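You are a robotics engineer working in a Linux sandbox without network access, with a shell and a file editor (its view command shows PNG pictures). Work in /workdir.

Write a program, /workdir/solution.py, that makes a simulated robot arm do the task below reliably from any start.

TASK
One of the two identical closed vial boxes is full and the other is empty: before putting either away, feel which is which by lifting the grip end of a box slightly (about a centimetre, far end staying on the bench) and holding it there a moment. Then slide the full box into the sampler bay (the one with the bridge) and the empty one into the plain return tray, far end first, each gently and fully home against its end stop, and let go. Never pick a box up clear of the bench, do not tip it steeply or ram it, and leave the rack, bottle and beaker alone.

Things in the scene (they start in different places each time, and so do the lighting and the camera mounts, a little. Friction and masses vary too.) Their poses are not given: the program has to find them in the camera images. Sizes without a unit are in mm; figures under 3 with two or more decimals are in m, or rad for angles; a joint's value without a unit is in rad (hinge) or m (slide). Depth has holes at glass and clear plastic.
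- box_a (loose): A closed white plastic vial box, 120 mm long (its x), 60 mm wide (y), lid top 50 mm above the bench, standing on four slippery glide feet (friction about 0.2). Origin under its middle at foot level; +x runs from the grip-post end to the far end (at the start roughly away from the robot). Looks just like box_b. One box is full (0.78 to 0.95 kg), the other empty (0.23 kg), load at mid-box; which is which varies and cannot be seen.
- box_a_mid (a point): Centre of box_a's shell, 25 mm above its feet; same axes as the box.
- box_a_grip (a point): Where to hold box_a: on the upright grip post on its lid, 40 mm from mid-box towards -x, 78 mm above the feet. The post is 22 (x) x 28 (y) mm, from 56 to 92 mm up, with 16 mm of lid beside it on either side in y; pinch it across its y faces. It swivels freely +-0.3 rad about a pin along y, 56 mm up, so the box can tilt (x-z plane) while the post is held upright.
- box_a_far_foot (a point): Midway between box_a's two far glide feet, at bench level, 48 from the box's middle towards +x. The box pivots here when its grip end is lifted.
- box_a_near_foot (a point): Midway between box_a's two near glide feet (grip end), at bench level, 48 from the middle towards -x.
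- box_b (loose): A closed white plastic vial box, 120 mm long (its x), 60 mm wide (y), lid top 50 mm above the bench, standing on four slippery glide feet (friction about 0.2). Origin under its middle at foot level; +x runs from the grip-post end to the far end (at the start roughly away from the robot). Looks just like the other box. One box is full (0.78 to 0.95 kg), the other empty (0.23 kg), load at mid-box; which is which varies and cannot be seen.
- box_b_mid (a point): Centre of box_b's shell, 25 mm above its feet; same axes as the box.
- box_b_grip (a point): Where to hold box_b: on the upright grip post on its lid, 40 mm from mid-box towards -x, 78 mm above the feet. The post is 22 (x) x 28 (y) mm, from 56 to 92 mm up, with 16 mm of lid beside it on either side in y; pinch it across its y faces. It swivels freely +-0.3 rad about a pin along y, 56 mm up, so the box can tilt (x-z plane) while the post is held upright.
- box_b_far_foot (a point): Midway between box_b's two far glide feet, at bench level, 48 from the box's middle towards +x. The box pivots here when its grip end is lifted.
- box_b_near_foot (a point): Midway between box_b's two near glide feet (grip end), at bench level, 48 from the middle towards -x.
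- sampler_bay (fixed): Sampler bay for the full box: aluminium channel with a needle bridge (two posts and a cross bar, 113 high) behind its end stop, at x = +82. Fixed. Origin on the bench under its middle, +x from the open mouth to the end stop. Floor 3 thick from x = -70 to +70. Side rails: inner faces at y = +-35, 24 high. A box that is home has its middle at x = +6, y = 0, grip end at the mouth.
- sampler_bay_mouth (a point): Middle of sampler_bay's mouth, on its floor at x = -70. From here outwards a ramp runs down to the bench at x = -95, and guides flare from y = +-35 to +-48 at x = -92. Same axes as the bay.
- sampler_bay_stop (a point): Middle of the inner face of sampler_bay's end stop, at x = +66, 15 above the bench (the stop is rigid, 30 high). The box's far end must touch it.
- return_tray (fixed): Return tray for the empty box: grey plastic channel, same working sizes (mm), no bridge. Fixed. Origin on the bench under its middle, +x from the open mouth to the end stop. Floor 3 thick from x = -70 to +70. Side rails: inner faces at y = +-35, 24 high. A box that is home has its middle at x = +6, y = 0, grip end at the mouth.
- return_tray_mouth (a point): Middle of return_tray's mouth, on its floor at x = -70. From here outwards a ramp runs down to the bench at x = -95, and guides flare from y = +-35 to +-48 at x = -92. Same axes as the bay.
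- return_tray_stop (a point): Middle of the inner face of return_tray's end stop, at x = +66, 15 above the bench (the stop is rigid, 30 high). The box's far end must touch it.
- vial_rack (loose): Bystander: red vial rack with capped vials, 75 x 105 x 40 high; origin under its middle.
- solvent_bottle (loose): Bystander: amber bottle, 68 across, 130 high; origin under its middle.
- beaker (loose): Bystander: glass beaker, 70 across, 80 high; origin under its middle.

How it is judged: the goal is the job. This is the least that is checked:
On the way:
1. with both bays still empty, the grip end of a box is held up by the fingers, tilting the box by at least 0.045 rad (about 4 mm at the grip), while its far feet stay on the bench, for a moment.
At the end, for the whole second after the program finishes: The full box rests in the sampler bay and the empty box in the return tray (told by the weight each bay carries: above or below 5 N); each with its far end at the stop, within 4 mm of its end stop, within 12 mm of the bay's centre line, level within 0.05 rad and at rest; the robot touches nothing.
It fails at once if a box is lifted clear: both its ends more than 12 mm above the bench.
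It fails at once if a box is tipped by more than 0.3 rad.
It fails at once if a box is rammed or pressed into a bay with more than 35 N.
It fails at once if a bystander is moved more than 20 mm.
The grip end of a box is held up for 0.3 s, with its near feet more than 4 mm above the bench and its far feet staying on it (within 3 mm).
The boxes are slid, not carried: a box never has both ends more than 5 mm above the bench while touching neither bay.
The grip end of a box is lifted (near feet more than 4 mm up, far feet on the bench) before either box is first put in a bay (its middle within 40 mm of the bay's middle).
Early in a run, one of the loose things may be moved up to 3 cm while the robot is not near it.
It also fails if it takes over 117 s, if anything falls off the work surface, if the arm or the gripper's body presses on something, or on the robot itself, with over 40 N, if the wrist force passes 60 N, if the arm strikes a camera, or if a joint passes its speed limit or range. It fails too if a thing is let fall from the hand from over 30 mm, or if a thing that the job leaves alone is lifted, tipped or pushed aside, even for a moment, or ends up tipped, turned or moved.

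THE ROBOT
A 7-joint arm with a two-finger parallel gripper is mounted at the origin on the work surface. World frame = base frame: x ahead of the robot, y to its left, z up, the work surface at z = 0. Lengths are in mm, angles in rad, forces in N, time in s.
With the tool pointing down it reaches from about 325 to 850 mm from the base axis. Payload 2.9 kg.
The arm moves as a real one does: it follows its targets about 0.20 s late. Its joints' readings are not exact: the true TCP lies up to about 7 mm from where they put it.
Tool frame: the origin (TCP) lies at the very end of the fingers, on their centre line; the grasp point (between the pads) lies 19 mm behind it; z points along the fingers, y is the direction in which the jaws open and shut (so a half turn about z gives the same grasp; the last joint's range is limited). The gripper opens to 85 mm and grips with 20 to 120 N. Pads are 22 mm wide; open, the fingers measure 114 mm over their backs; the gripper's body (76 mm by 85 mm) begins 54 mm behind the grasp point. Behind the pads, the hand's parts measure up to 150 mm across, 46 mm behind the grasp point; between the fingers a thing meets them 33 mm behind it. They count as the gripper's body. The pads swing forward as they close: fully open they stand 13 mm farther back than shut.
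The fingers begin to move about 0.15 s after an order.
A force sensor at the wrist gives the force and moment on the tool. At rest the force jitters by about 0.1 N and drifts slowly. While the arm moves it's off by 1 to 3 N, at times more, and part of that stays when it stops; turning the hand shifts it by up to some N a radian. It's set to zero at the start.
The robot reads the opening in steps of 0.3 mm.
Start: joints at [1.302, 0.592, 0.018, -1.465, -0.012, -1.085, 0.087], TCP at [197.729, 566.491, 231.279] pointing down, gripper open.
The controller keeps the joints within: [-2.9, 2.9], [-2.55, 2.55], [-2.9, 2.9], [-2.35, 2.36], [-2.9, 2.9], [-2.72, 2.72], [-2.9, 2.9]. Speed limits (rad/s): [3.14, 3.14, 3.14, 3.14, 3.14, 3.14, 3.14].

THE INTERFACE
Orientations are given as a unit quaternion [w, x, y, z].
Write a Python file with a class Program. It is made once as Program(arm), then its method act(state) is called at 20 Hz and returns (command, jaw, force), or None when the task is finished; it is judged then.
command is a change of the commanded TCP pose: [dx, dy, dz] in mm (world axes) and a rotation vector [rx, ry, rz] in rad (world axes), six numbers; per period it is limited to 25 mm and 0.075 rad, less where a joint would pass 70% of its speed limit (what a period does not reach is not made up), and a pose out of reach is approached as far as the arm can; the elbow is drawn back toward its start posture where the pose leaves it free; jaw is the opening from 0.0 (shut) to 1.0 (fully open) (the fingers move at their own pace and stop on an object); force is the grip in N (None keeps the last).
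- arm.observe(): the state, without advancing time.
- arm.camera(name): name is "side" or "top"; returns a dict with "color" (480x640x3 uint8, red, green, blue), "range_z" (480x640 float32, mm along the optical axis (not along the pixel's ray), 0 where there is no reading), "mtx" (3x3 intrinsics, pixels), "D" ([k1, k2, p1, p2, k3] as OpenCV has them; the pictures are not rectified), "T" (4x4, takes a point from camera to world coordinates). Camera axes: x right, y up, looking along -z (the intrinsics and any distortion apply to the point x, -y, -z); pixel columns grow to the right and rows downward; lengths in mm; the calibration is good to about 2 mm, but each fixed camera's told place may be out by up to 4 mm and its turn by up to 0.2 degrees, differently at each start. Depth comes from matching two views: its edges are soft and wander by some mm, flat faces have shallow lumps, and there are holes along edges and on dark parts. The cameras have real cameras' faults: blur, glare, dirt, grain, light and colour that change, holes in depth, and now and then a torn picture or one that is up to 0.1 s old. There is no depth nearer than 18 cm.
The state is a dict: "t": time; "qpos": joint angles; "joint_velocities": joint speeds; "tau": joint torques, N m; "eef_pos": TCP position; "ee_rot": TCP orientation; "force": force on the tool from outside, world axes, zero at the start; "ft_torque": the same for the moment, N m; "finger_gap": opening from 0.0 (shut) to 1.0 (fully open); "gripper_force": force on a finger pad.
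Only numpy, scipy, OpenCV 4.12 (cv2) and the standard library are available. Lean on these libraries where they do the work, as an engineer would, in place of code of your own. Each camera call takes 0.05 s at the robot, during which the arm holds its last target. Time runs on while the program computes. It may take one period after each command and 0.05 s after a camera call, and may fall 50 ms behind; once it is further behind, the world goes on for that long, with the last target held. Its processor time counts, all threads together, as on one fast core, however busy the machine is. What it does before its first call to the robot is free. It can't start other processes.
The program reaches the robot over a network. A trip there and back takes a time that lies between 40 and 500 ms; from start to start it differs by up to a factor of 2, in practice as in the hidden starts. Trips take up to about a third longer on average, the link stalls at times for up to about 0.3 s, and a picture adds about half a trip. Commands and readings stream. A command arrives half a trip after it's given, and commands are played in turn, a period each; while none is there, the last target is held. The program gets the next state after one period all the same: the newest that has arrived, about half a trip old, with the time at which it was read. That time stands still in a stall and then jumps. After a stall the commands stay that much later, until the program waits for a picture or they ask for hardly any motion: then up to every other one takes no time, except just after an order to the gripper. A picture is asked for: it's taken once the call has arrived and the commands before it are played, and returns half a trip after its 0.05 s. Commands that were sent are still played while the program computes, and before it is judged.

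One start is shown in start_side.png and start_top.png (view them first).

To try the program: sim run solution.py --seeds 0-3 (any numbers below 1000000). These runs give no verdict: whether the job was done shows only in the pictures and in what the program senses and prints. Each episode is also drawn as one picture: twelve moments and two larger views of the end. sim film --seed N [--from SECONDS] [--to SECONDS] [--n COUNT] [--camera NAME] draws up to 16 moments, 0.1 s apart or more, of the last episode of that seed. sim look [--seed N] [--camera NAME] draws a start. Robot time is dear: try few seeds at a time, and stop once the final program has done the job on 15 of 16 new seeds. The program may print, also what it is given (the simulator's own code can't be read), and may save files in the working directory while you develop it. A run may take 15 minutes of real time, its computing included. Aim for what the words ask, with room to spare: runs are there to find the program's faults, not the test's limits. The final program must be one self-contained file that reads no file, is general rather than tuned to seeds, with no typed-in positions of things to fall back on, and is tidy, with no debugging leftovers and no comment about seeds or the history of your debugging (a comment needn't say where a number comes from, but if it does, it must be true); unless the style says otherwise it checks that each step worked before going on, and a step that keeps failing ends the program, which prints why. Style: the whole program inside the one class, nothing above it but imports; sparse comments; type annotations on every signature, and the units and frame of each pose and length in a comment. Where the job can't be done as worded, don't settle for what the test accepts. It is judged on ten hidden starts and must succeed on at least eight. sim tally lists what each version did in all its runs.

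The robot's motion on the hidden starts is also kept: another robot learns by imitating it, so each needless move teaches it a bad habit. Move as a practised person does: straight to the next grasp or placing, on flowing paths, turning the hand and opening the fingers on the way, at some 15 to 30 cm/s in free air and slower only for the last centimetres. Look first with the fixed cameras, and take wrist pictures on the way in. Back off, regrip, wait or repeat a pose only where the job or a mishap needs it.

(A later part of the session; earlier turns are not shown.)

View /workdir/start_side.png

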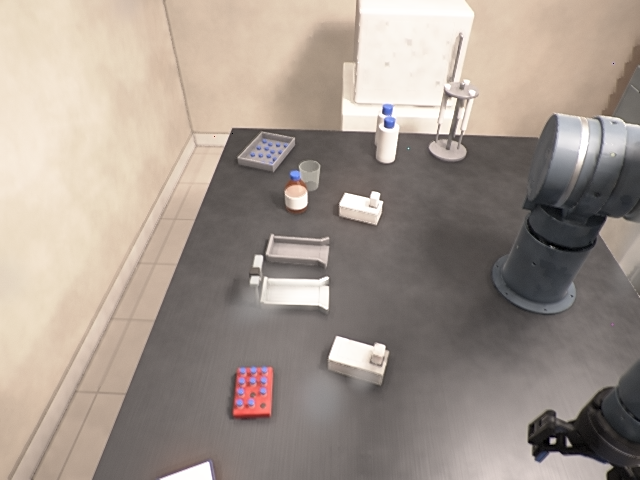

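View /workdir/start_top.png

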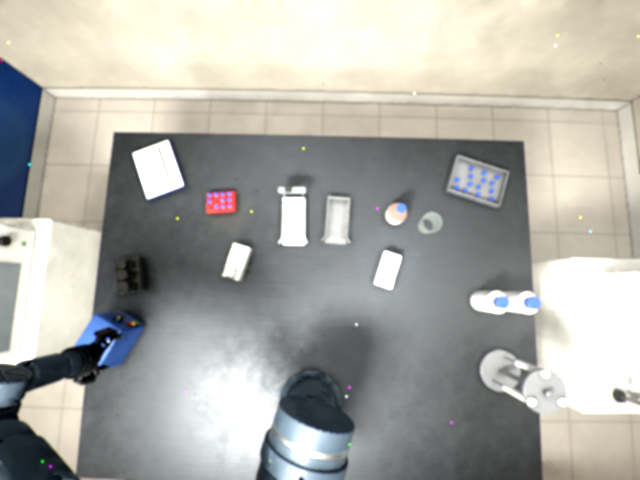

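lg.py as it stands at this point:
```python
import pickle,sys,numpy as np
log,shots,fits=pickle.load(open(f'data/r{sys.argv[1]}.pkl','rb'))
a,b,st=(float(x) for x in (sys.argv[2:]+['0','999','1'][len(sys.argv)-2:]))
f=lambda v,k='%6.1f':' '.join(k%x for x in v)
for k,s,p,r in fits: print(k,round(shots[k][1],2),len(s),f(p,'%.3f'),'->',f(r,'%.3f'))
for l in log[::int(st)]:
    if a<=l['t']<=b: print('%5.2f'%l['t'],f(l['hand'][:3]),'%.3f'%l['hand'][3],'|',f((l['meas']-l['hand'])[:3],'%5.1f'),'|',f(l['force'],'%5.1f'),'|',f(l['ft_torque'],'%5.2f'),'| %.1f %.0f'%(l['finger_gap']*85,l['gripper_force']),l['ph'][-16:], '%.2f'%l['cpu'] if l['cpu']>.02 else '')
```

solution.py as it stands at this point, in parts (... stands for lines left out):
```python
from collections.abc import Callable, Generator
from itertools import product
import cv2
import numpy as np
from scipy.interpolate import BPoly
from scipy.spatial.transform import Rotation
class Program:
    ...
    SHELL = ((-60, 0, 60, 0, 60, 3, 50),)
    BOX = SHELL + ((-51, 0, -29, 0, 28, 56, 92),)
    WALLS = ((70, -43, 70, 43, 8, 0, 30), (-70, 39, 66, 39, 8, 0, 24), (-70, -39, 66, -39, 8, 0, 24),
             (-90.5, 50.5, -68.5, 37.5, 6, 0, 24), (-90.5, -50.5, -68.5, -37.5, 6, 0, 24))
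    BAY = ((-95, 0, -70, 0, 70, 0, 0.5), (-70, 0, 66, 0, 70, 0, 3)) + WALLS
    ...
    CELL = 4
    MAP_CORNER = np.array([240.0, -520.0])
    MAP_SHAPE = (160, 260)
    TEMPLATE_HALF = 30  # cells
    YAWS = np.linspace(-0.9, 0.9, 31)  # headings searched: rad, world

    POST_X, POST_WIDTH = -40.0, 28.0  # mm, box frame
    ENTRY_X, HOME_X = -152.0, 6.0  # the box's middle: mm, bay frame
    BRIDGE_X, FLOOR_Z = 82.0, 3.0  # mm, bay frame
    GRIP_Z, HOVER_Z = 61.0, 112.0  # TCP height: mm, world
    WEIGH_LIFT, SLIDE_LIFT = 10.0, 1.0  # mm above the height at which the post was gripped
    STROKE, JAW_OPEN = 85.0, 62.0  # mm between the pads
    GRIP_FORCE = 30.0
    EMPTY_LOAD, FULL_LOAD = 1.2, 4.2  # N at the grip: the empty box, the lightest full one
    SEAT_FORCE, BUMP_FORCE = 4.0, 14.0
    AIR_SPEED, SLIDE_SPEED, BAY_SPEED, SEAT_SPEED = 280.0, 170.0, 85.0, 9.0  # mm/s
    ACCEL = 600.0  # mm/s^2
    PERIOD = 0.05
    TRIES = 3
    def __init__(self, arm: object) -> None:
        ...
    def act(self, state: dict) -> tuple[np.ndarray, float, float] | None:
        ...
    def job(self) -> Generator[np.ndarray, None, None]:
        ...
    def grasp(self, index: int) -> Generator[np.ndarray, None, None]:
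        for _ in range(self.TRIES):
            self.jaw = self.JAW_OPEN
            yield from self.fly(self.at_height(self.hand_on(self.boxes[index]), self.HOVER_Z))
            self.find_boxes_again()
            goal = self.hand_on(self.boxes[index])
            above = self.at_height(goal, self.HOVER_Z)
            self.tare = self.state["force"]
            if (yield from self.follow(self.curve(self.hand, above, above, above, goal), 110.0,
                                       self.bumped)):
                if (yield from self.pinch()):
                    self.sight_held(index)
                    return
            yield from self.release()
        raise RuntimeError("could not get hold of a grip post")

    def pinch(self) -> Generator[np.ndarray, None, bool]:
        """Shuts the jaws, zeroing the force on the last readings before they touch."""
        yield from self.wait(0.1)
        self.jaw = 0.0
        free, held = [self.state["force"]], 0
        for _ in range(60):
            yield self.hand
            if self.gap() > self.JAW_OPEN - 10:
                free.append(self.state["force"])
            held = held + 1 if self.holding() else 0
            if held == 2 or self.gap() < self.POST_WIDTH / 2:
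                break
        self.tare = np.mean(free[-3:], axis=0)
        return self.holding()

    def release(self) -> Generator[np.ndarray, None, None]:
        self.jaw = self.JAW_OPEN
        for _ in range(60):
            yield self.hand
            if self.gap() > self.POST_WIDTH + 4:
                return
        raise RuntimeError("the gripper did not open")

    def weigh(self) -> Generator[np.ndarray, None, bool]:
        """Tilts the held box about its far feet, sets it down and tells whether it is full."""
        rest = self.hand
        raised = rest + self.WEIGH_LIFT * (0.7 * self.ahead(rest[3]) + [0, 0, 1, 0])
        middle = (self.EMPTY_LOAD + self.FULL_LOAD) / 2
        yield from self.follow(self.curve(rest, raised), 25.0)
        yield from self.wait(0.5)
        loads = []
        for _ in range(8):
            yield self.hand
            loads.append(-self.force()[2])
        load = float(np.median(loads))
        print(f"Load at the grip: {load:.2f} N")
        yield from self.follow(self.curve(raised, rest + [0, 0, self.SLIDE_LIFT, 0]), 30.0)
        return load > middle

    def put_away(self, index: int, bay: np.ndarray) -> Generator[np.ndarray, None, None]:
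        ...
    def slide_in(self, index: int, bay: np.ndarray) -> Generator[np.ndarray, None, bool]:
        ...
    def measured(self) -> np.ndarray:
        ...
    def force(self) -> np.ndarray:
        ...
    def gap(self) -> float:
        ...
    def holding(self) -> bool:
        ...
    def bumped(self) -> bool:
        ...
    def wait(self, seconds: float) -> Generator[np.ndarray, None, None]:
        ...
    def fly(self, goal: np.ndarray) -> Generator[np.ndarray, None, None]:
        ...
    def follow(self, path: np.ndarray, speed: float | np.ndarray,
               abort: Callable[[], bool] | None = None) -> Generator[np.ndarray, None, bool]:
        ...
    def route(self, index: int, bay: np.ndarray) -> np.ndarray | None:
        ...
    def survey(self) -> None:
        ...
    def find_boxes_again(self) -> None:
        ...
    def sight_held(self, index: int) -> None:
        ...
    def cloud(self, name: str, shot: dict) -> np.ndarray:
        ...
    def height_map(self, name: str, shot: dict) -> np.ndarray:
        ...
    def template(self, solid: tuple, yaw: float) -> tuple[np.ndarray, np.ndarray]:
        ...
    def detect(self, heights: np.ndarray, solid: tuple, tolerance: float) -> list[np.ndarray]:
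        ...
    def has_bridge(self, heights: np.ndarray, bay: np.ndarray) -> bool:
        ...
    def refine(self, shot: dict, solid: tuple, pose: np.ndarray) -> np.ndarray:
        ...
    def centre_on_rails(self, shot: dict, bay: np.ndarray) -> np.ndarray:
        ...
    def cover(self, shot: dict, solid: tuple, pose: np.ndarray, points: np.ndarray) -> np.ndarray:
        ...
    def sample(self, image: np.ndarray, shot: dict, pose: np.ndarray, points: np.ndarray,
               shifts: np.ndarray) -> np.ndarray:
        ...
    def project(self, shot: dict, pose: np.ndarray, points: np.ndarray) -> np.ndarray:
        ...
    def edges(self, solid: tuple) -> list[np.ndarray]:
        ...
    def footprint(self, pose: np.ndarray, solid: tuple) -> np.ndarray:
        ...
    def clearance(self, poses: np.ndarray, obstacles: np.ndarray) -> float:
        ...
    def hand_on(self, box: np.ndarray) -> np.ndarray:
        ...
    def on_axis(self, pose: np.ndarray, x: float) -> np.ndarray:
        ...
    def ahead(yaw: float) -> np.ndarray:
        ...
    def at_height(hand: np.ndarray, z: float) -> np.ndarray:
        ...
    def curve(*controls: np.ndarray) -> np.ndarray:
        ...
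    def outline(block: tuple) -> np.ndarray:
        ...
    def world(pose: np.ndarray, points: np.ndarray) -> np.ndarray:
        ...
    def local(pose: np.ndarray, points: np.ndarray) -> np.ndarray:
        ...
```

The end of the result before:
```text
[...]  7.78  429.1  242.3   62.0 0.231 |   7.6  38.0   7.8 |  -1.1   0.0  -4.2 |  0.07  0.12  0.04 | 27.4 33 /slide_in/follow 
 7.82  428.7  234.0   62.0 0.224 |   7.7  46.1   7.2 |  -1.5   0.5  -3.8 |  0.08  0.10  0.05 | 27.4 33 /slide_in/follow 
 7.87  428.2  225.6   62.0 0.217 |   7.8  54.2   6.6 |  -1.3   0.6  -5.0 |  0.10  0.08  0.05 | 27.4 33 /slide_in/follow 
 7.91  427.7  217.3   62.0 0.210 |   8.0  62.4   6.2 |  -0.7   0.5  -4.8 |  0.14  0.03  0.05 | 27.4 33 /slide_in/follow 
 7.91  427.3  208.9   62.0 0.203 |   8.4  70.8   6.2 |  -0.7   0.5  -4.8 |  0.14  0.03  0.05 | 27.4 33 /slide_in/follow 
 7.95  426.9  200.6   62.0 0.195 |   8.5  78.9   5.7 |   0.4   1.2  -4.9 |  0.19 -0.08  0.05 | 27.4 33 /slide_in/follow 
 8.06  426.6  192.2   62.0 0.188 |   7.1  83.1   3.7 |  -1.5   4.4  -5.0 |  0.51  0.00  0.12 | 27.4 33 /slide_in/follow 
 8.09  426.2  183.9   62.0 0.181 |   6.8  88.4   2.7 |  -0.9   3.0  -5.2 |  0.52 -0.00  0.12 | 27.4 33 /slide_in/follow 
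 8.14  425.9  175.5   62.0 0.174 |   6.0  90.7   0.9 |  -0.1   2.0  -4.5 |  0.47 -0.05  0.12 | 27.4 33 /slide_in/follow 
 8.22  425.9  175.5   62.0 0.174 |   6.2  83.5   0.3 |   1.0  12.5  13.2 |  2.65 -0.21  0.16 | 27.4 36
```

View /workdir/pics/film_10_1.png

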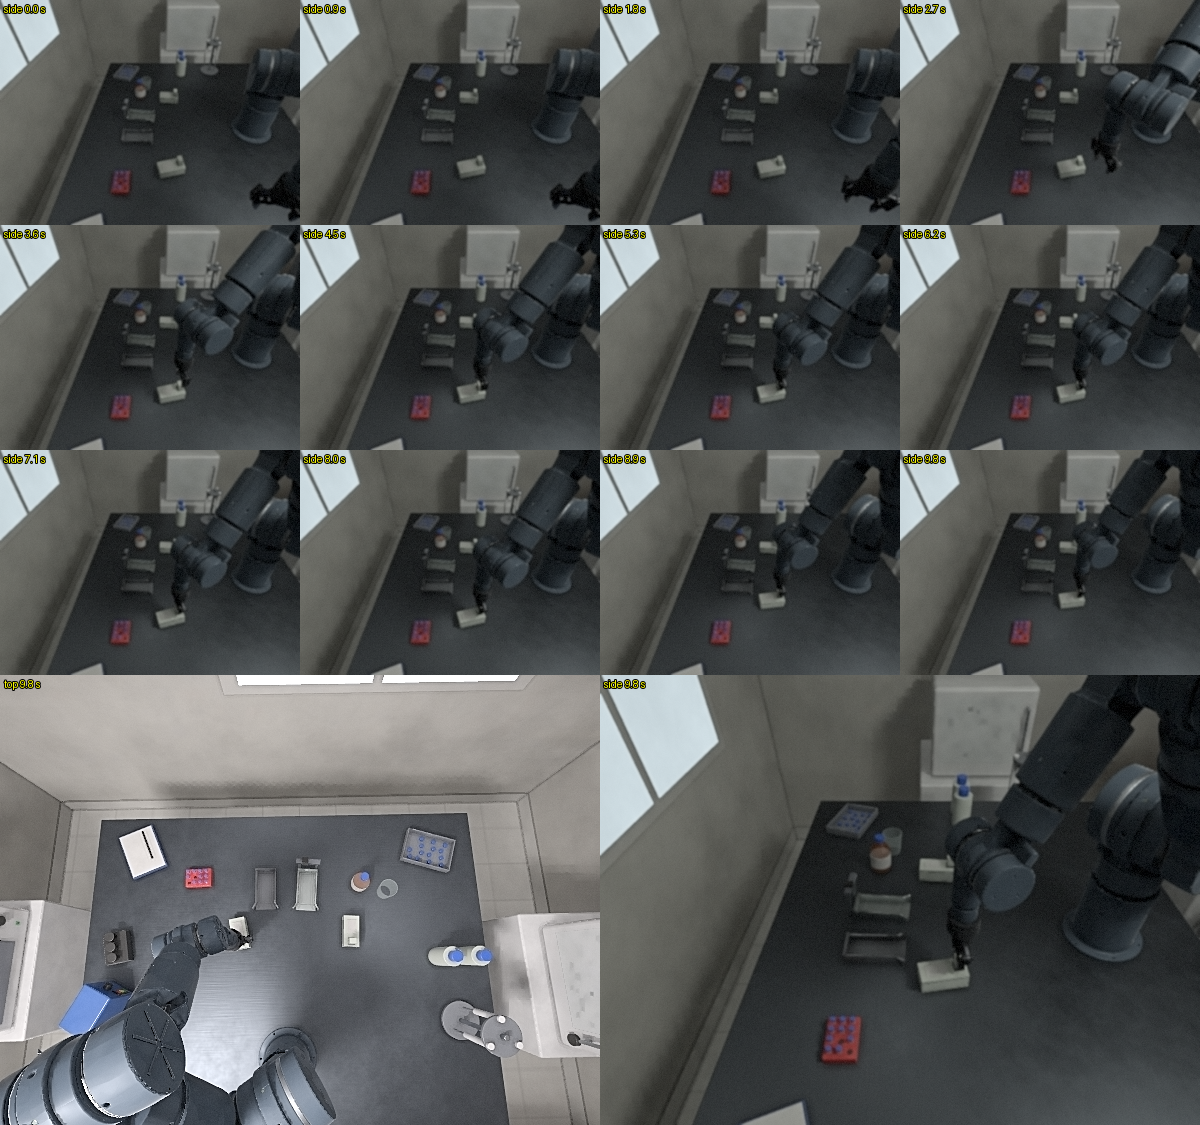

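```bash
cd /workdir; python3 - <<'E'
s=open('solution.py').read()
s=s.replace("GRIP_Z, HOVER_Z = 61.0, 112.0","GRIP_Z, HOVER_Z = 58.0, 110.0").replace("SLIDE_LIFT = 10.0, 1.0","SLIDE_LIFT = 11.0, 4.0")
a=s.index('                if (yield from self.pinch()):'); b=s.index('    def release')
s=s[:a]+'''                yield from self.pinch()
                self.sight_held(index)
                if (yield from self.wait(1.5, self.holding)):
                    return
            yield from self.release()
        raise RuntimeError("could not get hold of a grip post")

    def pinch(self) -> Generator[np.ndarray, None, None]:
        """Shuts the jaws, rising as they bite lest they press the box down, and zeroes the force."""
        yield from self.wait(0.2)
        self.jaw = 0.0
        free = [self.state["force"]]
        for t in np.arange(0, 3, self.PERIOD):
            yield self.at_height(self.hand, self.GRIP_Z + np.interp(t, [0.05, 0.45], [0, self.SLIDE_LIFT]))
            if self.gap() > self.JAW_OPEN - 20:
                free.append(self.state["force"])
            elif t >= 0.45:
                break
        self.tare = np.mean(free[-5:], axis=0)

'''+s[b:]
s=s.replace('''        for _ in range(60):
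            yield self.hand
            if self.gap() > self.POST_WIDTH + 4:
                return
        raise RuntimeError("the gripper did not open")''','''        if not (yield from self.wait(3.0, lambda: self.gap() > self.POST_WIDTH + 2)):
            raise RuntimeError("the gripper did not open")''')
a=s.index('    def wait'); b=s.index('    def fly')
s=s[:a]+'''    def wait(self, seconds: float, until: Callable[[], bool] | None = None) -> Generator[np.ndarray, None, bool]:
        for _ in range(round(seconds / self.PERIOD)):
            yield self.hand
            if until and until():
                return True
        return False

'''+s[b:]
s=s.replace("rest + self.WEIGH_LIFT * (","rest + (self.WEIGH_LIFT - self.SLIDE_LIFT) * (").replace("rest + [0, 0, self.SLIDE_LIFT, 0])","rest)")
open('solution.py','w').write(s)
E
cat solution.py tail.txt > dev.py && sim run dev.py --seeds 1; python3 lg.py 361.54 4.6 6.6; python3 lg.py 361.54 7 11.4 3| tail -n +12;python3 lg.py 361.54 11.4 15.5 | tail -n +12
```

```text
seed 1: ran (27.68 s, 0.43 s of it while the program computed)
  peaks (forces smoothed over 0.04 s; joint_speed as a share of its limit): {'wrist_N': 16.33, 'joint_speed': 0.15}
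  printed:
    Load at the grip: 4.94 N
    [ 7.059 -5.033] 0.04000000000000001
    [ 5.612 -5.58 ] 0.03500000000000002
    Both boxes are home.
    log 361.54
seed 1 drawn, picture: /workdir/pics/film_11_1.png
1 run
1 0.82 7 656.000 88.000 0.000 -> 657.357 82.929 -0.020
1 0.82 7 648.000 -80.000 -0.060 -> 648.000 -80.000 -0.040
2 3.4 2 472.000 288.000 0.180 -> 470.143 287.143 0.260
2 3.4 2 476.000 -248.000 -0.180 -> 464.000 -253.571 -0.085
3 5.49 1 470.143 287.143 0.260 -> 470.643 285.286 0.265
4 14.26 1 653.915 -82.238 -0.040 -> 654.772 -87.310 0.000
5 17.02 2 464.000 -248.000 -0.180 -> 463.500 -253.071 -0.105
5 17.02 2 656.000 -76.000 0.000 -> 656.000 -86.643 -0.060
6 19.07 1 463.500 -253.071 -0.105 -> 464.357 -250.714 -0.120
7 25.05 1 663.356 82.809 -0.020 -> 662.856 77.237 0.015
 4.64  431.5  276.9   59.0 0.260 |   1.3   2.3   5.4 |   0.3  -0.3  -0.4 | -0.01  0.00 -0.00 | 62.0 0 grasp/pinch 
 4.69  431.5  276.9   59.5 0.260 |   1.2   2.2   2.6 |  -0.1  -0.8  -1.0 | -0.01  0.00 -0.00 | 62.0 0 grasp/pinch 
 4.72  431.5  276.9   60.0 0.260 |   1.3   2.2   1.3 |  -0.4  -0.2  -0.1 | -0.01  0.01  0.00 | 62.0 0 grasp/pinch 
 4.78  431.5  276.9   60.5 0.260 |   1.6   2.3   0.3 |  -0.5  -0.2  -0.1 | -0.01  0.01 -0.00 | 62.0 0 grasp/pinch 
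 4.83  431.5  276.9   61.0 0.260 |   2.0   2.5  -0.3 |  -0.3   0.2  -0.1 | -0.00 -0.01  0.00 | 62.0 0 grasp/pinch 
 4.88  431.5  276.9   61.5 0.260 |   2.1   2.6  -1.0 |  -0.2   0.1   0.3 | -0.01 -0.01  0.00 | 62.0 0 grasp/pinch 
 4.92  431.5  276.9   62.0 0.260 |   1.9   2.5  -2.0 |  -0.7  -0.0  -0.3 | -0.01  0.01 -0.00 | 60.6 0 grasp/pinch 
 4.99  431.5  276.9   62.0 0.260 |   1.8   2.5  -2.2 |  -0.7  -0.3   0.2 | -0.00 -0.00  0.00 | 51.4 0 grasp/pinch 
 5.04  431.5  276.9   62.0 0.260 |   1.6   2.3  -2.4 |  -0.8  -0.0   0.1 | -0.01  0.00 -0.01 | 44.0 0 grasp/pinch 
 5.09  431.5  276.9   62.0 0.260 |   1.4   2.1  -2.7 |  -0.8  -0.0   0.0 | -0.01  0.01  0.00 | 36.6 0 grasp/wait 
 5.54  431.9  277.0   62.6 0.260 |   2.5   2.8   0.6 |   0.4  -0.5  -4.8 | -0.15 -0.10 -0.05 | 27.4 31 weigh/follow 
 5.59  432.5  277.1   63.5 0.260 |   2.1   2.8   0.1 |   0.0  -0.3  -5.3 | -0.14 -0.08 -0.04 | 27.4 31 weigh/follow 
 5.65  433.2  277.3   64.5 0.260 |   1.6   2.8  -0.5 |  -0.2  -0.5  -5.6 | -0.16 -0.09 -0.04 | 27.4 31 weigh/follow 
 5.70  433.9  277.5   65.5 0.260 |   1.0   2.7  -1.4 |  -0.3  -0.6  -5.5 | -0.15 -0.08 -0.05 | 27.4 31 weigh/follow 
 5.74  434.5  277.7   66.5 0.260 |   0.3   2.6  -2.4 |  -0.4  -0.4  -5.3 | -0.16 -0.08 -0.05 | 27.4 31 weigh/follow 
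 5.81  435.2  277.8   67.5 0.260 |  -0.4   2.4  -3.3 |  -0.4  -0.6  -5.4 | -0.17 -0.08 -0.05 | 27.4 31 weigh/follow 
 5.86  435.8  278.0   68.4 0.260 |  -1.0   2.3  -4.3 |  -0.4  -0.7  -5.4 | -0.19 -0.06 -0.05 | 27.4 31 weigh/follow 
 5.90  436.2  278.1   69.0 0.260 |  -1.5   2.1  -4.8 |   0.1   0.2  -5.8 | -0.02 -0.19 -0.02 | 27.4 31 weigh/follow 
 5.95  436.2  278.1   69.0 0.260 |  -2.1   1.9  -4.6 |  -0.5   0.4  -6.0 |  0.05 -0.12  0.02 | 27.4 32 weigh/wait 
 6.01  436.2  278.1   69.0 0.260 |  -2.5   1.6  -4.3 |  -0.6   0.3  -5.6 |  0.06 -0.07  0.02 | 27.4 32 weigh/wait 
 6.06  436.2  278.1   69.0 0.260 |  -2.6   1.3  -3.7 |   0.1   0.2  -5.3 |  0.13 -0.11  0.03 | 27.4 32 weigh/wait 
 6.11  436.2  278.1   69.0 0.260 |  -2.7   0.8  -3.1 |  -0.2   1.0  -5.6 |  0.12 -0.11  0.02 | 27.4 32 weigh/wait 
 6.16  436.2  278.1   69.0 0.260 |  -2.9   0.2  -2.5 |   0.3   0.6  -5.9 |  0.10 -0.09  0.02 | 27.4 32 weigh/wait 
 6.19  436.2  278.1   69.0 0.260 |  -3.0  -0.1  -2.1 |  -0.1   0.9  -5.7 |  0.11 -0.11  0.02 | 27.4 32 weigh/wait 
 6.24  436.2  278.1   69.0 0.260 |  -3.2  -0.6  -1.5 |  -0.4   0.7  -5.5 |  0.11 -0.10  0.02 | 27.4 32 weigh/wait 
 6.31  436.2  278.1   69.0 0.260 |  -2.7  -0.6  -0.4 |  -2.0  -0.7  -4.9 | -0.12  0.26 -0.01 | 27.4 32 weigh/wait 
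 6.34  436.2  278.1   69.0 0.260 |  -1.9  -0.2   0.2 |  -2.2  -0.7  -5.1 | -0.16  0.17 -0.02 | 27.4 31 weigh/wait 
 6.38  436.2  278.1   69.0 0.260 |  -0.9   0.4   0.9 |  -1.8  -0.2  -4.6 | -0.14  0.13 -0.03 | 27.4 31 weigh/wait 
 6.42  436.2  278.1   69.0 0.260 |   0.3   1.2   1.5 |  -0.2   0.1  -4.3 | -0.11  0.06 -0.03 | 27.4 31 weigh 
 6.50  436.2  278.1   69.0 0.260 |   1.1   1.9   1.9 |  -0.7  -0.7  -5.0 | -0.13  0.05 -0.04 | 27.4 31 weigh 
 6.55  436.2  278.1   69.0 0.260 |   1.2   2.0   2.0 |  -0.9  -0.4  -4.7 | -0.15  0.08 -0.04 | 27.4 31 weigh 
 6.60  436.2  278.1   69.0 0.260 |   1.2   2.1   2.0 |  -1.0  -0.6  -5.0 | -0.16  0.11 -0.03 | 27.4 31 weigh 
 7.15  431.5  276.9   62.0 0.260 |   7.4   4.6   9.8 |  -1.0  -0.3  -4.7 | -0.16  0.09 -0.03 | 27.4 31 weigh/follow 
 7.30  431.0  270.3   62.0 0.254 |   8.1  11.5  10.0 |  -1.0  -1.0  -5.1 | -0.18  0.06 -0.04 | 27.4 31 /slide_in/follow 
 7.44  429.6  250.8   62.0 0.237 |   8.2  31.1   9.1 |  -0.2   0.6  -4.8 |  0.07 -0.12  0.02 | 27.4 32 /slide_in/follow 
 7.58  428.2  225.8   62.0 0.215 |   7.8  55.1   6.6 |  -0.8   0.4  -5.5 |  0.11 -0.02  0.05 | 27.4 32 /slide_in/follow 
 7.77  426.9  200.8   62.0 0.193 |   7.1  76.4   4.0 |  -0.5   1.4  -4.1 |  0.45  0.01  0.11 | 27.4 32 /slide_in/follow 
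 7.91  425.8  175.8   62.0 0.171 |   5.4  86.7  -0.1 |  -1.1   1.8  -5.0 |  0.50  0.01  0.13 | 27.4 32 /slide_in/follow 
 7.99  425.0  150.7   62.0 0.149 |   4.7 100.6  -0.6 |  -1.4   2.3  -4.1 |  0.39 -0.02  0.12 | 27.4 32 /slide_in/follow 
 8.21  424.5  125.7   62.0 0.127 |   5.4  89.3   2.4 |  -0.4   2.6  -6.9 |  0.28 -0.04  0.11 | 27.4 32 /slide_in/follow 
 8.34  424.3  100.7   62.0 0.105 |   4.7  92.2   2.6 |  -0.9   0.6  -5.7 |  0.34 -0.02  0.12 | 27.4 32 /slide_in/follow 
 8.52  424.5   75.7   62.0 0.084 |   3.4  87.8   2.5 |  -1.4   1.8  -5.3 |  0.34 -0.02  0.13 | 27.4 32 /slide_in/follow 
 8.62  425.1   50.6   62.0 0.062 |   2.3  94.8   2.5 |  -0.0   2.7  -5.9 |  0.33 -0.01  0.12 | 27.4 32 /slide_in/follow 
 8.79  426.3   25.6   62.0 0.040 |   0.7  92.0   2.6 |   0.4   1.1  -5.9 |  0.33 -0.01  0.13 | 27.4 32 /slide_in/follow 
 8.95  428.3    0.7   62.0 0.018 |  -1.4  90.6   2.7 |  -1.4   1.6  -6.0 |  0.35 -0.01  0.13 | 27.4 32 /slide_in/follow 
 9.11  431.6  -24.1   62.0 -0.004 |  -4.3  89.0   2.7 |  -0.8   1.0  -5.2 |  0.33 -0.01  0.13 | 27.4 32 /slide_in/follow 
 9.25  437.1  -48.5   62.0 -0.025 |  -9.1  89.8   2.7 |   0.3   1.9  -4.3 |  0.35  0.00  0.13 | 27.4 32 /slide_in/follow 
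 9.41  447.0  -68.0   62.0 -0.042 | -17.5  82.7   2.8 |  -0.8   2.5  -6.6 |  0.36 -0.06  0.13 | 27.4 32 /slide_in/follow 
 9.56  458.7  -72.4   62.0 -0.045 | -29.2  61.6   2.8 |   0.2   2.8  -4.7 |  0.33 -0.07  0.13 | 27.4 32 /slide_in/follow 
 9.69  471.3  -72.9   62.1 -0.045 | -38.1  39.9   3.7 |  -1.0   1.8  -4.0 |  0.40  0.28  0.14 | 27.4 32 /slide_in/follow 
 9.86  483.9  -73.4   62.5 -0.045 | -39.9  14.5   6.6 |  -0.8   0.3  -3.8 |  0.23  0.17  0.11 | 27.4 32 /slide_in/follow 
10.01  496.5  -73.9   63.0 -0.045 | -42.3   4.0   4.6 |  -2.7  -0.8  -3.6 | -0.20  0.45 -0.03 | 27.4 32 /slide_in/follow 
10.16  509.2  -74.4   63.4 -0.045 | -42.0   4.7   1.5 |  -2.8   0.2  -3.3 | -0.03  0.35 -0.02 | 27.4 32 /slide_in/follow 
10.30  521.8  -74.9   63.8 -0.045 | -43.1   4.9   0.7 |  -2.3  -0.8  -2.8 | -0.07  0.66 -0.05 | 27.4 31 /slide_in/follow 
10.45  534.4  -75.4   64.2 -0.045 | -43.6   4.5   0.7 |  -5.2  -0.5  -1.6 | -0.25  0.88 -0.11 | 27.4 31 /slide_in/follow 
10.61  547.0  -75.9   64.7 -0.045 | -41.2   4.2   0.9 |  -1.7  -2.3  -4.3 | -0.57  0.41 -0.19 | 27.4 31 /slide_in/follow 
10.76  559.6  -76.4   65.0 -0.045 | -41.6   4.2   0.9 |  -3.8  -1.9  -4.5 | -0.71  0.51 -0.25 | 27.4 30 /slide_in/follow 
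10.84  572.2  -76.9   65.0 -0.045 | -47.3   4.4   1.1 |  -4.3  -2.2  -3.0 | -0.82  0.54 -0.28 | 27.4 30 /slide_in/follow 
11.06  584.8  -77.4   65.0 -0.045 | -41.8   4.1   1.7 |  -5.2  -4.2  -2.7 | -1.07  0.62 -0.36 | 27.4 30 /slide_in/follow 
11.22  595.7  -77.9   65.0 -0.045 | -39.4   4.0   2.0 |  -3.5  -3.6  -3.0 | -1.12  0.61 -0.38 | 27.4 30 /slide_in/follow 
11.36  602.4  -78.1   65.0 -0.045 | -34.5   3.7   2.0 |  -3.3  -4.0  -3.1 | -1.17  0.66 -0.40 | 27.4 30 /slide_in/follow 
11.45  605.3  -78.3   65.0 -0.045 | -29.8   3.4   2.0 |  -3.8  -5.3  -3.9 | -1.21  0.66 -0.41 | 27.4 30 /slide_in/follow 
11.49  606.3  -78.3   65.0 -0.045 | -27.4   3.2   1.9 |  -3.8  -5.1  -3.9 | -1.23  0.67 -0.42 | 27.4 30 /slide_in/follow 
11.53  606.9  -78.3   65.0 -0.045 | -24.5   3.1   1.9 |  -3.9  -5.9  -3.3 | -1.26  0.67 -0.43 | 27.4 30 /slide_in/follow 
11.58  607.4  -78.3   65.0 -0.045 | -21.0   2.9   1.8 |  -4.4  -4.8  -3.2 | -1.27  0.65 -0.43 | 27.4 30 /slide_in/follow 
11.61  607.8  -78.4   65.0 -0.045 | -19.5   2.8   1.8 |  -4.5  -5.1  -3.6 | -1.29  0.63 -0.44 | 27.4 30 ut_away/slide_in 
11.66  608.3  -78.4   65.0 -0.045 | -16.4   2.6   1.7 |  -3.9  -6.0  -3.4 | -1.31  0.60 -0.44 | 27.4 30 ut_away/slide_in 
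11.72  608.7  -78.4   65.0 -0.045 | -12.6   2.5   1.5 |  -3.5  -6.0  -3.3 | -1.27  0.54 -0.43 | 27.4 30 ut_away/slide_in 
11.79  609.2  -78.4   65.0 -0.045 |  -9.6   2.4   1.4 |  -2.7  -4.7  -3.7 | -1.27  0.53 -0.44 | 27.4 30 ut_away/slide_in 
11.84  609.6  -78.4   65.0 -0.045 |  -7.9   2.2   1.4 |  -3.3  -5.2  -2.8 | -1.26  0.51 -0.44 | 27.4 30 ut_away/slide_in 
11.87  610.1  -78.5   65.0 -0.045 |  -7.4   2.2   1.4 |  -3.6  -4.9  -3.1 | -1.26  0.51 -0.45 | 27.4 30 ut_away/slide_in 
11.91  610.5  -78.5   65.0 -0.045 |  -6.3   2.2   1.4 |  -3.3  -4.8  -3.0 | -1.28  0.50 -0.45 | 27.4 30 ut_away/slide_in 
11.96  611.0  -78.5   65.0 -0.045 |  -5.3   2.1   1.4 |  -2.4  -5.4  -3.5 | -1.28  0.47 -0.45 | 27.4 30 ut_away/slide_in 
12.01  611.4  -78.5   65.0 -0.045 |  -4.6   2.1   1.4 |  -2.2  -5.8  -3.9 | -1.29  0.48 -0.45 | 27.4 30 ut_away/slide_in 
12.10  611.9  -78.5   65.0 -0.045 |  -3.6   2.0   1.4 |  -2.4  -4.7  -4.4 | -1.29  0.48 -0.46 | 27.4 30 ut_away/slide_in 
12.16  612.3  -78.5   65.0 -0.045 |  -3.3   2.0   1.5 |  -2.8  -4.9  -4.0 | -1.28  0.49 -0.46 | 27.4 30 ut_away/slide_in 
12.21  612.8  -78.6   65.0 -0.045 |  -3.3   2.0   1.5 |  -3.0  -4.9  -3.5 | -1.29  0.48 -0.46 | 27.4 30 ut_away/slide_in 
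12.26  613.2  -78.6   65.0 -0.045 |  -3.2   2.0   1.5 |  -3.0  -4.6  -3.7 | -1.29  0.48 -0.45 | 27.4 30 ut_away/slide_in 
12.31  613.7  -78.6   65.0 -0.045 |  -3.2   2.0   1.6 |  -2.8  -5.1  -3.9 | -1.30  0.49 -0.46 | 27.4 30 ut_away/slide_in 
12.36  614.1  -78.6   65.0 -0.045 |  -3.1   1.9   1.6 |  -2.9  -5.1  -3.9 | -1.30  0.48 -0.46 | 27.4 30 ut_away/slide_in 
12.41  614.6  -78.6   65.0 -0.045 |  -3.1   1.9   1.6 |  -3.2  -5.3  -3.5 | -1.30  0.48 -0.46 | 27.4 30 ut_away/slide_in 
12.44  615.0  -78.7   65.0 -0.045 |  -3.3   1.9   1.6 |  -2.8  -5.4  -3.7 | -1.30  0.49 -0.46 | 27.4 30 ut_away/slide_in 
12.49  615.5  -78.7   65.0 -0.045 |  -3.3   1.9   1.6 |  -3.3  -5.2  -3.4 | -1.30  0.48 -0.47 | 27.4 30 ut_away/slide_in 
12.54  615.9  -78.7   65.0 -0.045 |  -3.3   1.9   1.6 |  -3.3  -5.1  -3.5 | -1.31  0.49 -0.45 | 27.4 30 ut_away/slide_in 
12.59  616.4  -78.7   65.0 -0.045 |  -3.3   1.9   1.6 |  -2.8  -4.7  -3.7 | -1.31  0.47 -0.47 | 27.4 30 ut_away/slide_in 
12.65  616.8  -78.7   65.0 -0.045 |  -3.2   1.9   1.6 |  -3.0  -5.0  -3.4 | -1.31  0.48 -0.46 | 27.4 30 ut_away/slide_in 
12.69  617.3  -78.7   65.0 -0.045 |  -3.3   1.9   1.6 |  -3.3  -5.0  -3.2 | -1.31  0.48 -0.45 | 27.4 30 ut_away/slide_in 
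12.74  617.7  -78.8   65.0 -0.045 |  -3.3   1.9   1.6 |  -3.4  -5.5  -3.3 | -1.31  0.49 -0.47 | 27.4 30 ut_away/slide_in 
12.80  618.2  -78.8   65.0 -0.045 |  -3.2   1.9   1.6 |  -3.0  -5.2  -3.7 | -1.32  0.48 -0.46 | 27.4 30 ut_away/slide_in 
12.85  618.6  -78.8   65.0 -0.045 |  -3.3   1.9   1.6 |  -2.9  -5.0  -3.6 | -1.32  0.50 -0.47 | 27.4 30 ut_away/slide_in 
12.92  619.1  -78.8   65.0 -0.045 |  -3.1   1.9   1.5 |  -2.8  -5.1  -3.4 | -1.31  0.49 -0.46 | 27.4 30 ut_away/slide_in 
12.97  619.5  -78.8   65.0 -0.045 |  -3.1   1.9   1.5 |  -3.0  -5.0  -3.5 | -1.31  0.49 -0.47 | 27.4 30 ut_away/slide_in 
12.98  620.0  -78.9   65.0 -0.045 |  -3.4   1.9   1.5 |  -2.9  -5.5  -3.7 | -1.32  0.48 -0.46 | 27.4 30 ut_away/slide_in 
13.03  620.4  -78.9   65.0 -0.045 |  -3.4   1.9   1.5 |  -3.2  -5.2  -3.5 | -1.32  0.48 -0.48 | 27.4 30 ut_away/slide_in 
13.11  620.9  -78.9   65.0 -0.045 |  -3.2   1.8   1.5 |  -3.1  -4.8  -3.5 | -1.33  0.49 -0.47 | 27.4 30 ut_away/slide_in 
13.15  621.3  -78.9   65.0 -0.045 |  -3.3   1.8   1.5 |  -3.2  -5.0  -3.6 | -1.33  0.49 -0.47 | 27.4 30 ut_away/slide_in 
13.18  621.8  -78.9   65.0 -0.045 |  -3.4   1.8   1.5 |  -3.0  -5.0  -3.6 | -1.33  0.50 -0.46 | 27.4 30 ut_away/slide_in 
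13.23  622.2  -78.9   65.0 -0.045 |  -3.5   1.8   1.5 |  -2.7  -5.3  -3.7 | -1.33  0.49 -0.47 | 27.4 30 ut_away/slide_in 
13.30  622.7  -79.0   65.0 -0.045 |  -3.3   1.8   1.5 |  -2.9  -4.9  -3.6 | -1.33  0.49 -0.47 | 27.4 30 ut_away/slide_in 
13.37  623.1  -79.0   65.0 -0.045 |  -3.2   1.8   1.5 |  -2.9  -5.1  -3.5 | -1.33  0.49 -0.47 | 27.4 30 ut_away/slide_in 
13.42  623.6  -79.0   65.0 -0.045 |  -3.2   1.8   1.5 |  -3.2  -5.5  -4.0 | -1.34  0.49 -0.48 | 27.4 30 ut_away/slide_in 
13.45  624.0  -79.0   65.0 -0.045 |  -3.3   1.8   1.5 |  -3.2  -5.8  -3.7 | -1.34  0.49 -0.47 | 27.4 30 ut_away/slide_in 
13.50  624.5  -79.0   65.0 -0.045 |  -3.3   1.8   1.5 |  -3.3  -5.3  -3.7 | -1.34  0.49 -0.47 | 27.4 30 ut_away/slide_in 
13.56  624.9  -79.1   65.0 -0.045 |  -3.4   1.8   1.5 |  -3.7  -4.7  -3.4 | -1.19  0.64 -0.50 | 27.4 30 ut_away/slide_in 
13.61  625.4  -79.1   65.0 -0.045 |  -3.8   2.0   1.3 |  -4.5  -5.0  -3.4 | -1.24  0.85 -0.53 | 27.4 30 ut_away/slide_in 
13.65  625.8  -79.1   65.0 -0.045 |  -4.3   2.0   1.2 |  -5.2  -4.6  -3.2 | -1.19  1.01 -0.52 | 27.4 30 ut_away/slide_in 
13.70  626.3  -79.1   65.0 -0.045 |  -4.7   2.0   1.2 |  -6.5  -4.4  -2.7 | -1.12  1.24 -0.52 | 27.4 30 ut_away/slide_in 
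13.76  626.7  -79.1   65.0 -0.045 |  -5.2   2.0   1.1 |  -7.6  -4.2  -1.8 | -1.08  1.50 -0.51 | 27.4 30 ut_away/slide_in 
13.82  626.7  -79.1   65.0 -0.045 |  -5.2   2.0   0.9 |  -8.6  -4.1  -1.7 | -1.03  1.74 -0.51 | 27.4 30 way/release/wait 
14.28  626.7  -79.1   65.0 -0.045 |  -4.8   2.7  -0.0 | -16.4  -1.1   1.7 | -0.37  3.41 -0.50 | 27.4 30 way/release/wait 
14.33  626.7  -79.1   65.0 -0.045 |  -4.8   2.7  -0.1 | -16.6  -1.3   1.7 | -0.35  3.45 -0.49 | 27.4 30 way/release/wait 
14.43  626.7  -79.1   65.0 -0.045 |  -4.8   2.7  -0.1 | -16.8  -1.0   1.5 | -0.34  3.49 -0.50 | 27.4 30 way/release/wait 
14.49  626.7  -79.1   65.0 -0.045 |  -4.8   2.7  -0.1 | -16.8  -1.0   1.8 | -0.34  3.49 -0.50 | 27.4 30 way/release/wait 
14.54  626.7  -79.1   65.0 -0.045 |  -4.8   2.7  -0.1 | -16.9  -1.0   1.7 | -0.35  3.51 -0.50 | 27.4 30 way/release/wait 
14.59  626.7  -79.1   65.0 -0.045 |  -4.8   2.7  -0.1 | -16.9  -1.0   1.6 | -0.34  3.51 -0.50 | 27.4 30 way/release/wait 
14.65  626.7  -79.1   65.0 -0.045 |  -4.8   2.7  -0.1 | -17.0  -1.2   1.8 | -0.34  3.53 -0.50 | 27.4 30 way/release/wait 
14.70  626.7  -79.1   66.6 -0.045 |   0.1   3.2  -0.7 |   3.0   0.3   0.2 |  0.02 -0.24 -0.01 | 33.4 0 grasp/fly/follow 
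14.76  626.7  -79.1   68.1 -0.045 |   1.0   4.0  -1.2 |  -1.3   0.6   0.5 |  0.01  0.09 -0.01 | 42.0 0 grasp/fly/follow 
14.81  626.7  -79.1   71.8 -0.045 |   1.6   4.0  -5.2 |   0.7   0.1  -0.1 | -0.00 -0.10 -0.00 | 49.4 0 grasp/fly/follow 
14.85  626.7  -79.1   77.0 -0.045 |   0.5   3.6 -10.9 |  -2.2  -0.1   0.0 | -0.04  0.12  0.00 | 55.4 0 grasp/fly/follow 
14.90  626.7  -79.1   83.8 -0.045 |   1.4   3.6 -17.2 |   0.1  -0.4   0.2 | -0.01 -0.05 -0.00 | 61.4 0 grasp/fly/follow 
14.96  626.7  -79.2   92.0 -0.045 |   1.4   3.8 -25.2 |  -1.1   0.1   0.1 |  0.00  0.02 -0.00 | 62.0 0 grasp/fly/follow 
14.99  626.6  -79.3  101.7 -0.045 |   1.5   3.8 -35.1 |  -0.6   0.3   0.3 | -0.00 -0.01  0.00 | 62.0 0 grasp/fly/follow 
15.03  626.2  -79.6  111.3 -0.045 |   1.7   3.9 -44.9 |  -0.8  -0.5  -0.3 | -0.01  0.01 -0.01 | 62.0 0 grasp/fly/follow 
15.07  625.3  -80.3  119.2 -0.045 |   2.7   4.2 -52.8 |  -0.7  -0.2   0.1 | -0.03  0.01 -0.01 | 62.0 0 grasp/fly/follow 
15.11  623.8  -81.6  125.5 -0.046 |   4.4   5.3 -58.9 |  -0.6  -0.4   0.2 | -0.02 -0.03 -0.01 | 62.0 0 grasp/fly/follow 
15.16  621.5  -83.5  130.0 -0.046 |   6.6   7.2 -63.5 |  -0.8  -0.2  -0.0 | -0.02 -0.00 -0.01 | 62.0 0 grasp/fly/follow 
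15.23  618.4  -86.2  133.6 -0.047 |  10.1  10.0 -65.6 |  -1.0   0.1  -2.0 | -0.01 -0.03 -0.01 | 62.0 0 grasp/fly/follow 
15.28  613.9  -90.0  136.6 -0.048 |  14.2  13.8 -64.2 |  -0.2   1.0  -1.4 | -0.00 -0.06  0.01 | 62.0 0 grasp/fly/follow 
15.33  608.0  -95.0  138.7 -0.049 |  18.1  18.8 -60.0 |  -1.0  -0.5  -1.5 | -0.01  0.04 -0.00 | 62.0 0 grasp/fly/follow 
15.36  600.7 -101.1  140.2 -0.050 |  24.7  24.9 -57.7 |  -1.1  -1.0  -1.4 | -0.01  0.07 -0.00 | 62.0 0 grasp/fly/follow 
15.40  592.3 -108.2  141.2 -0.052 |  33.3  31.9 -51.0 |  -0.2  -0.3   0.0 | -0.00  0.03 -0.01 | 62.0 0 grasp/fly/follow 
15.49  582.7 -116.3  141.7 -0.054 |  45.6  39.1 -32.0 |  -0.4  -0.3   0.9 |  0.00 -0.03  0.00 | 62.0 0 grasp/fly/follow
```

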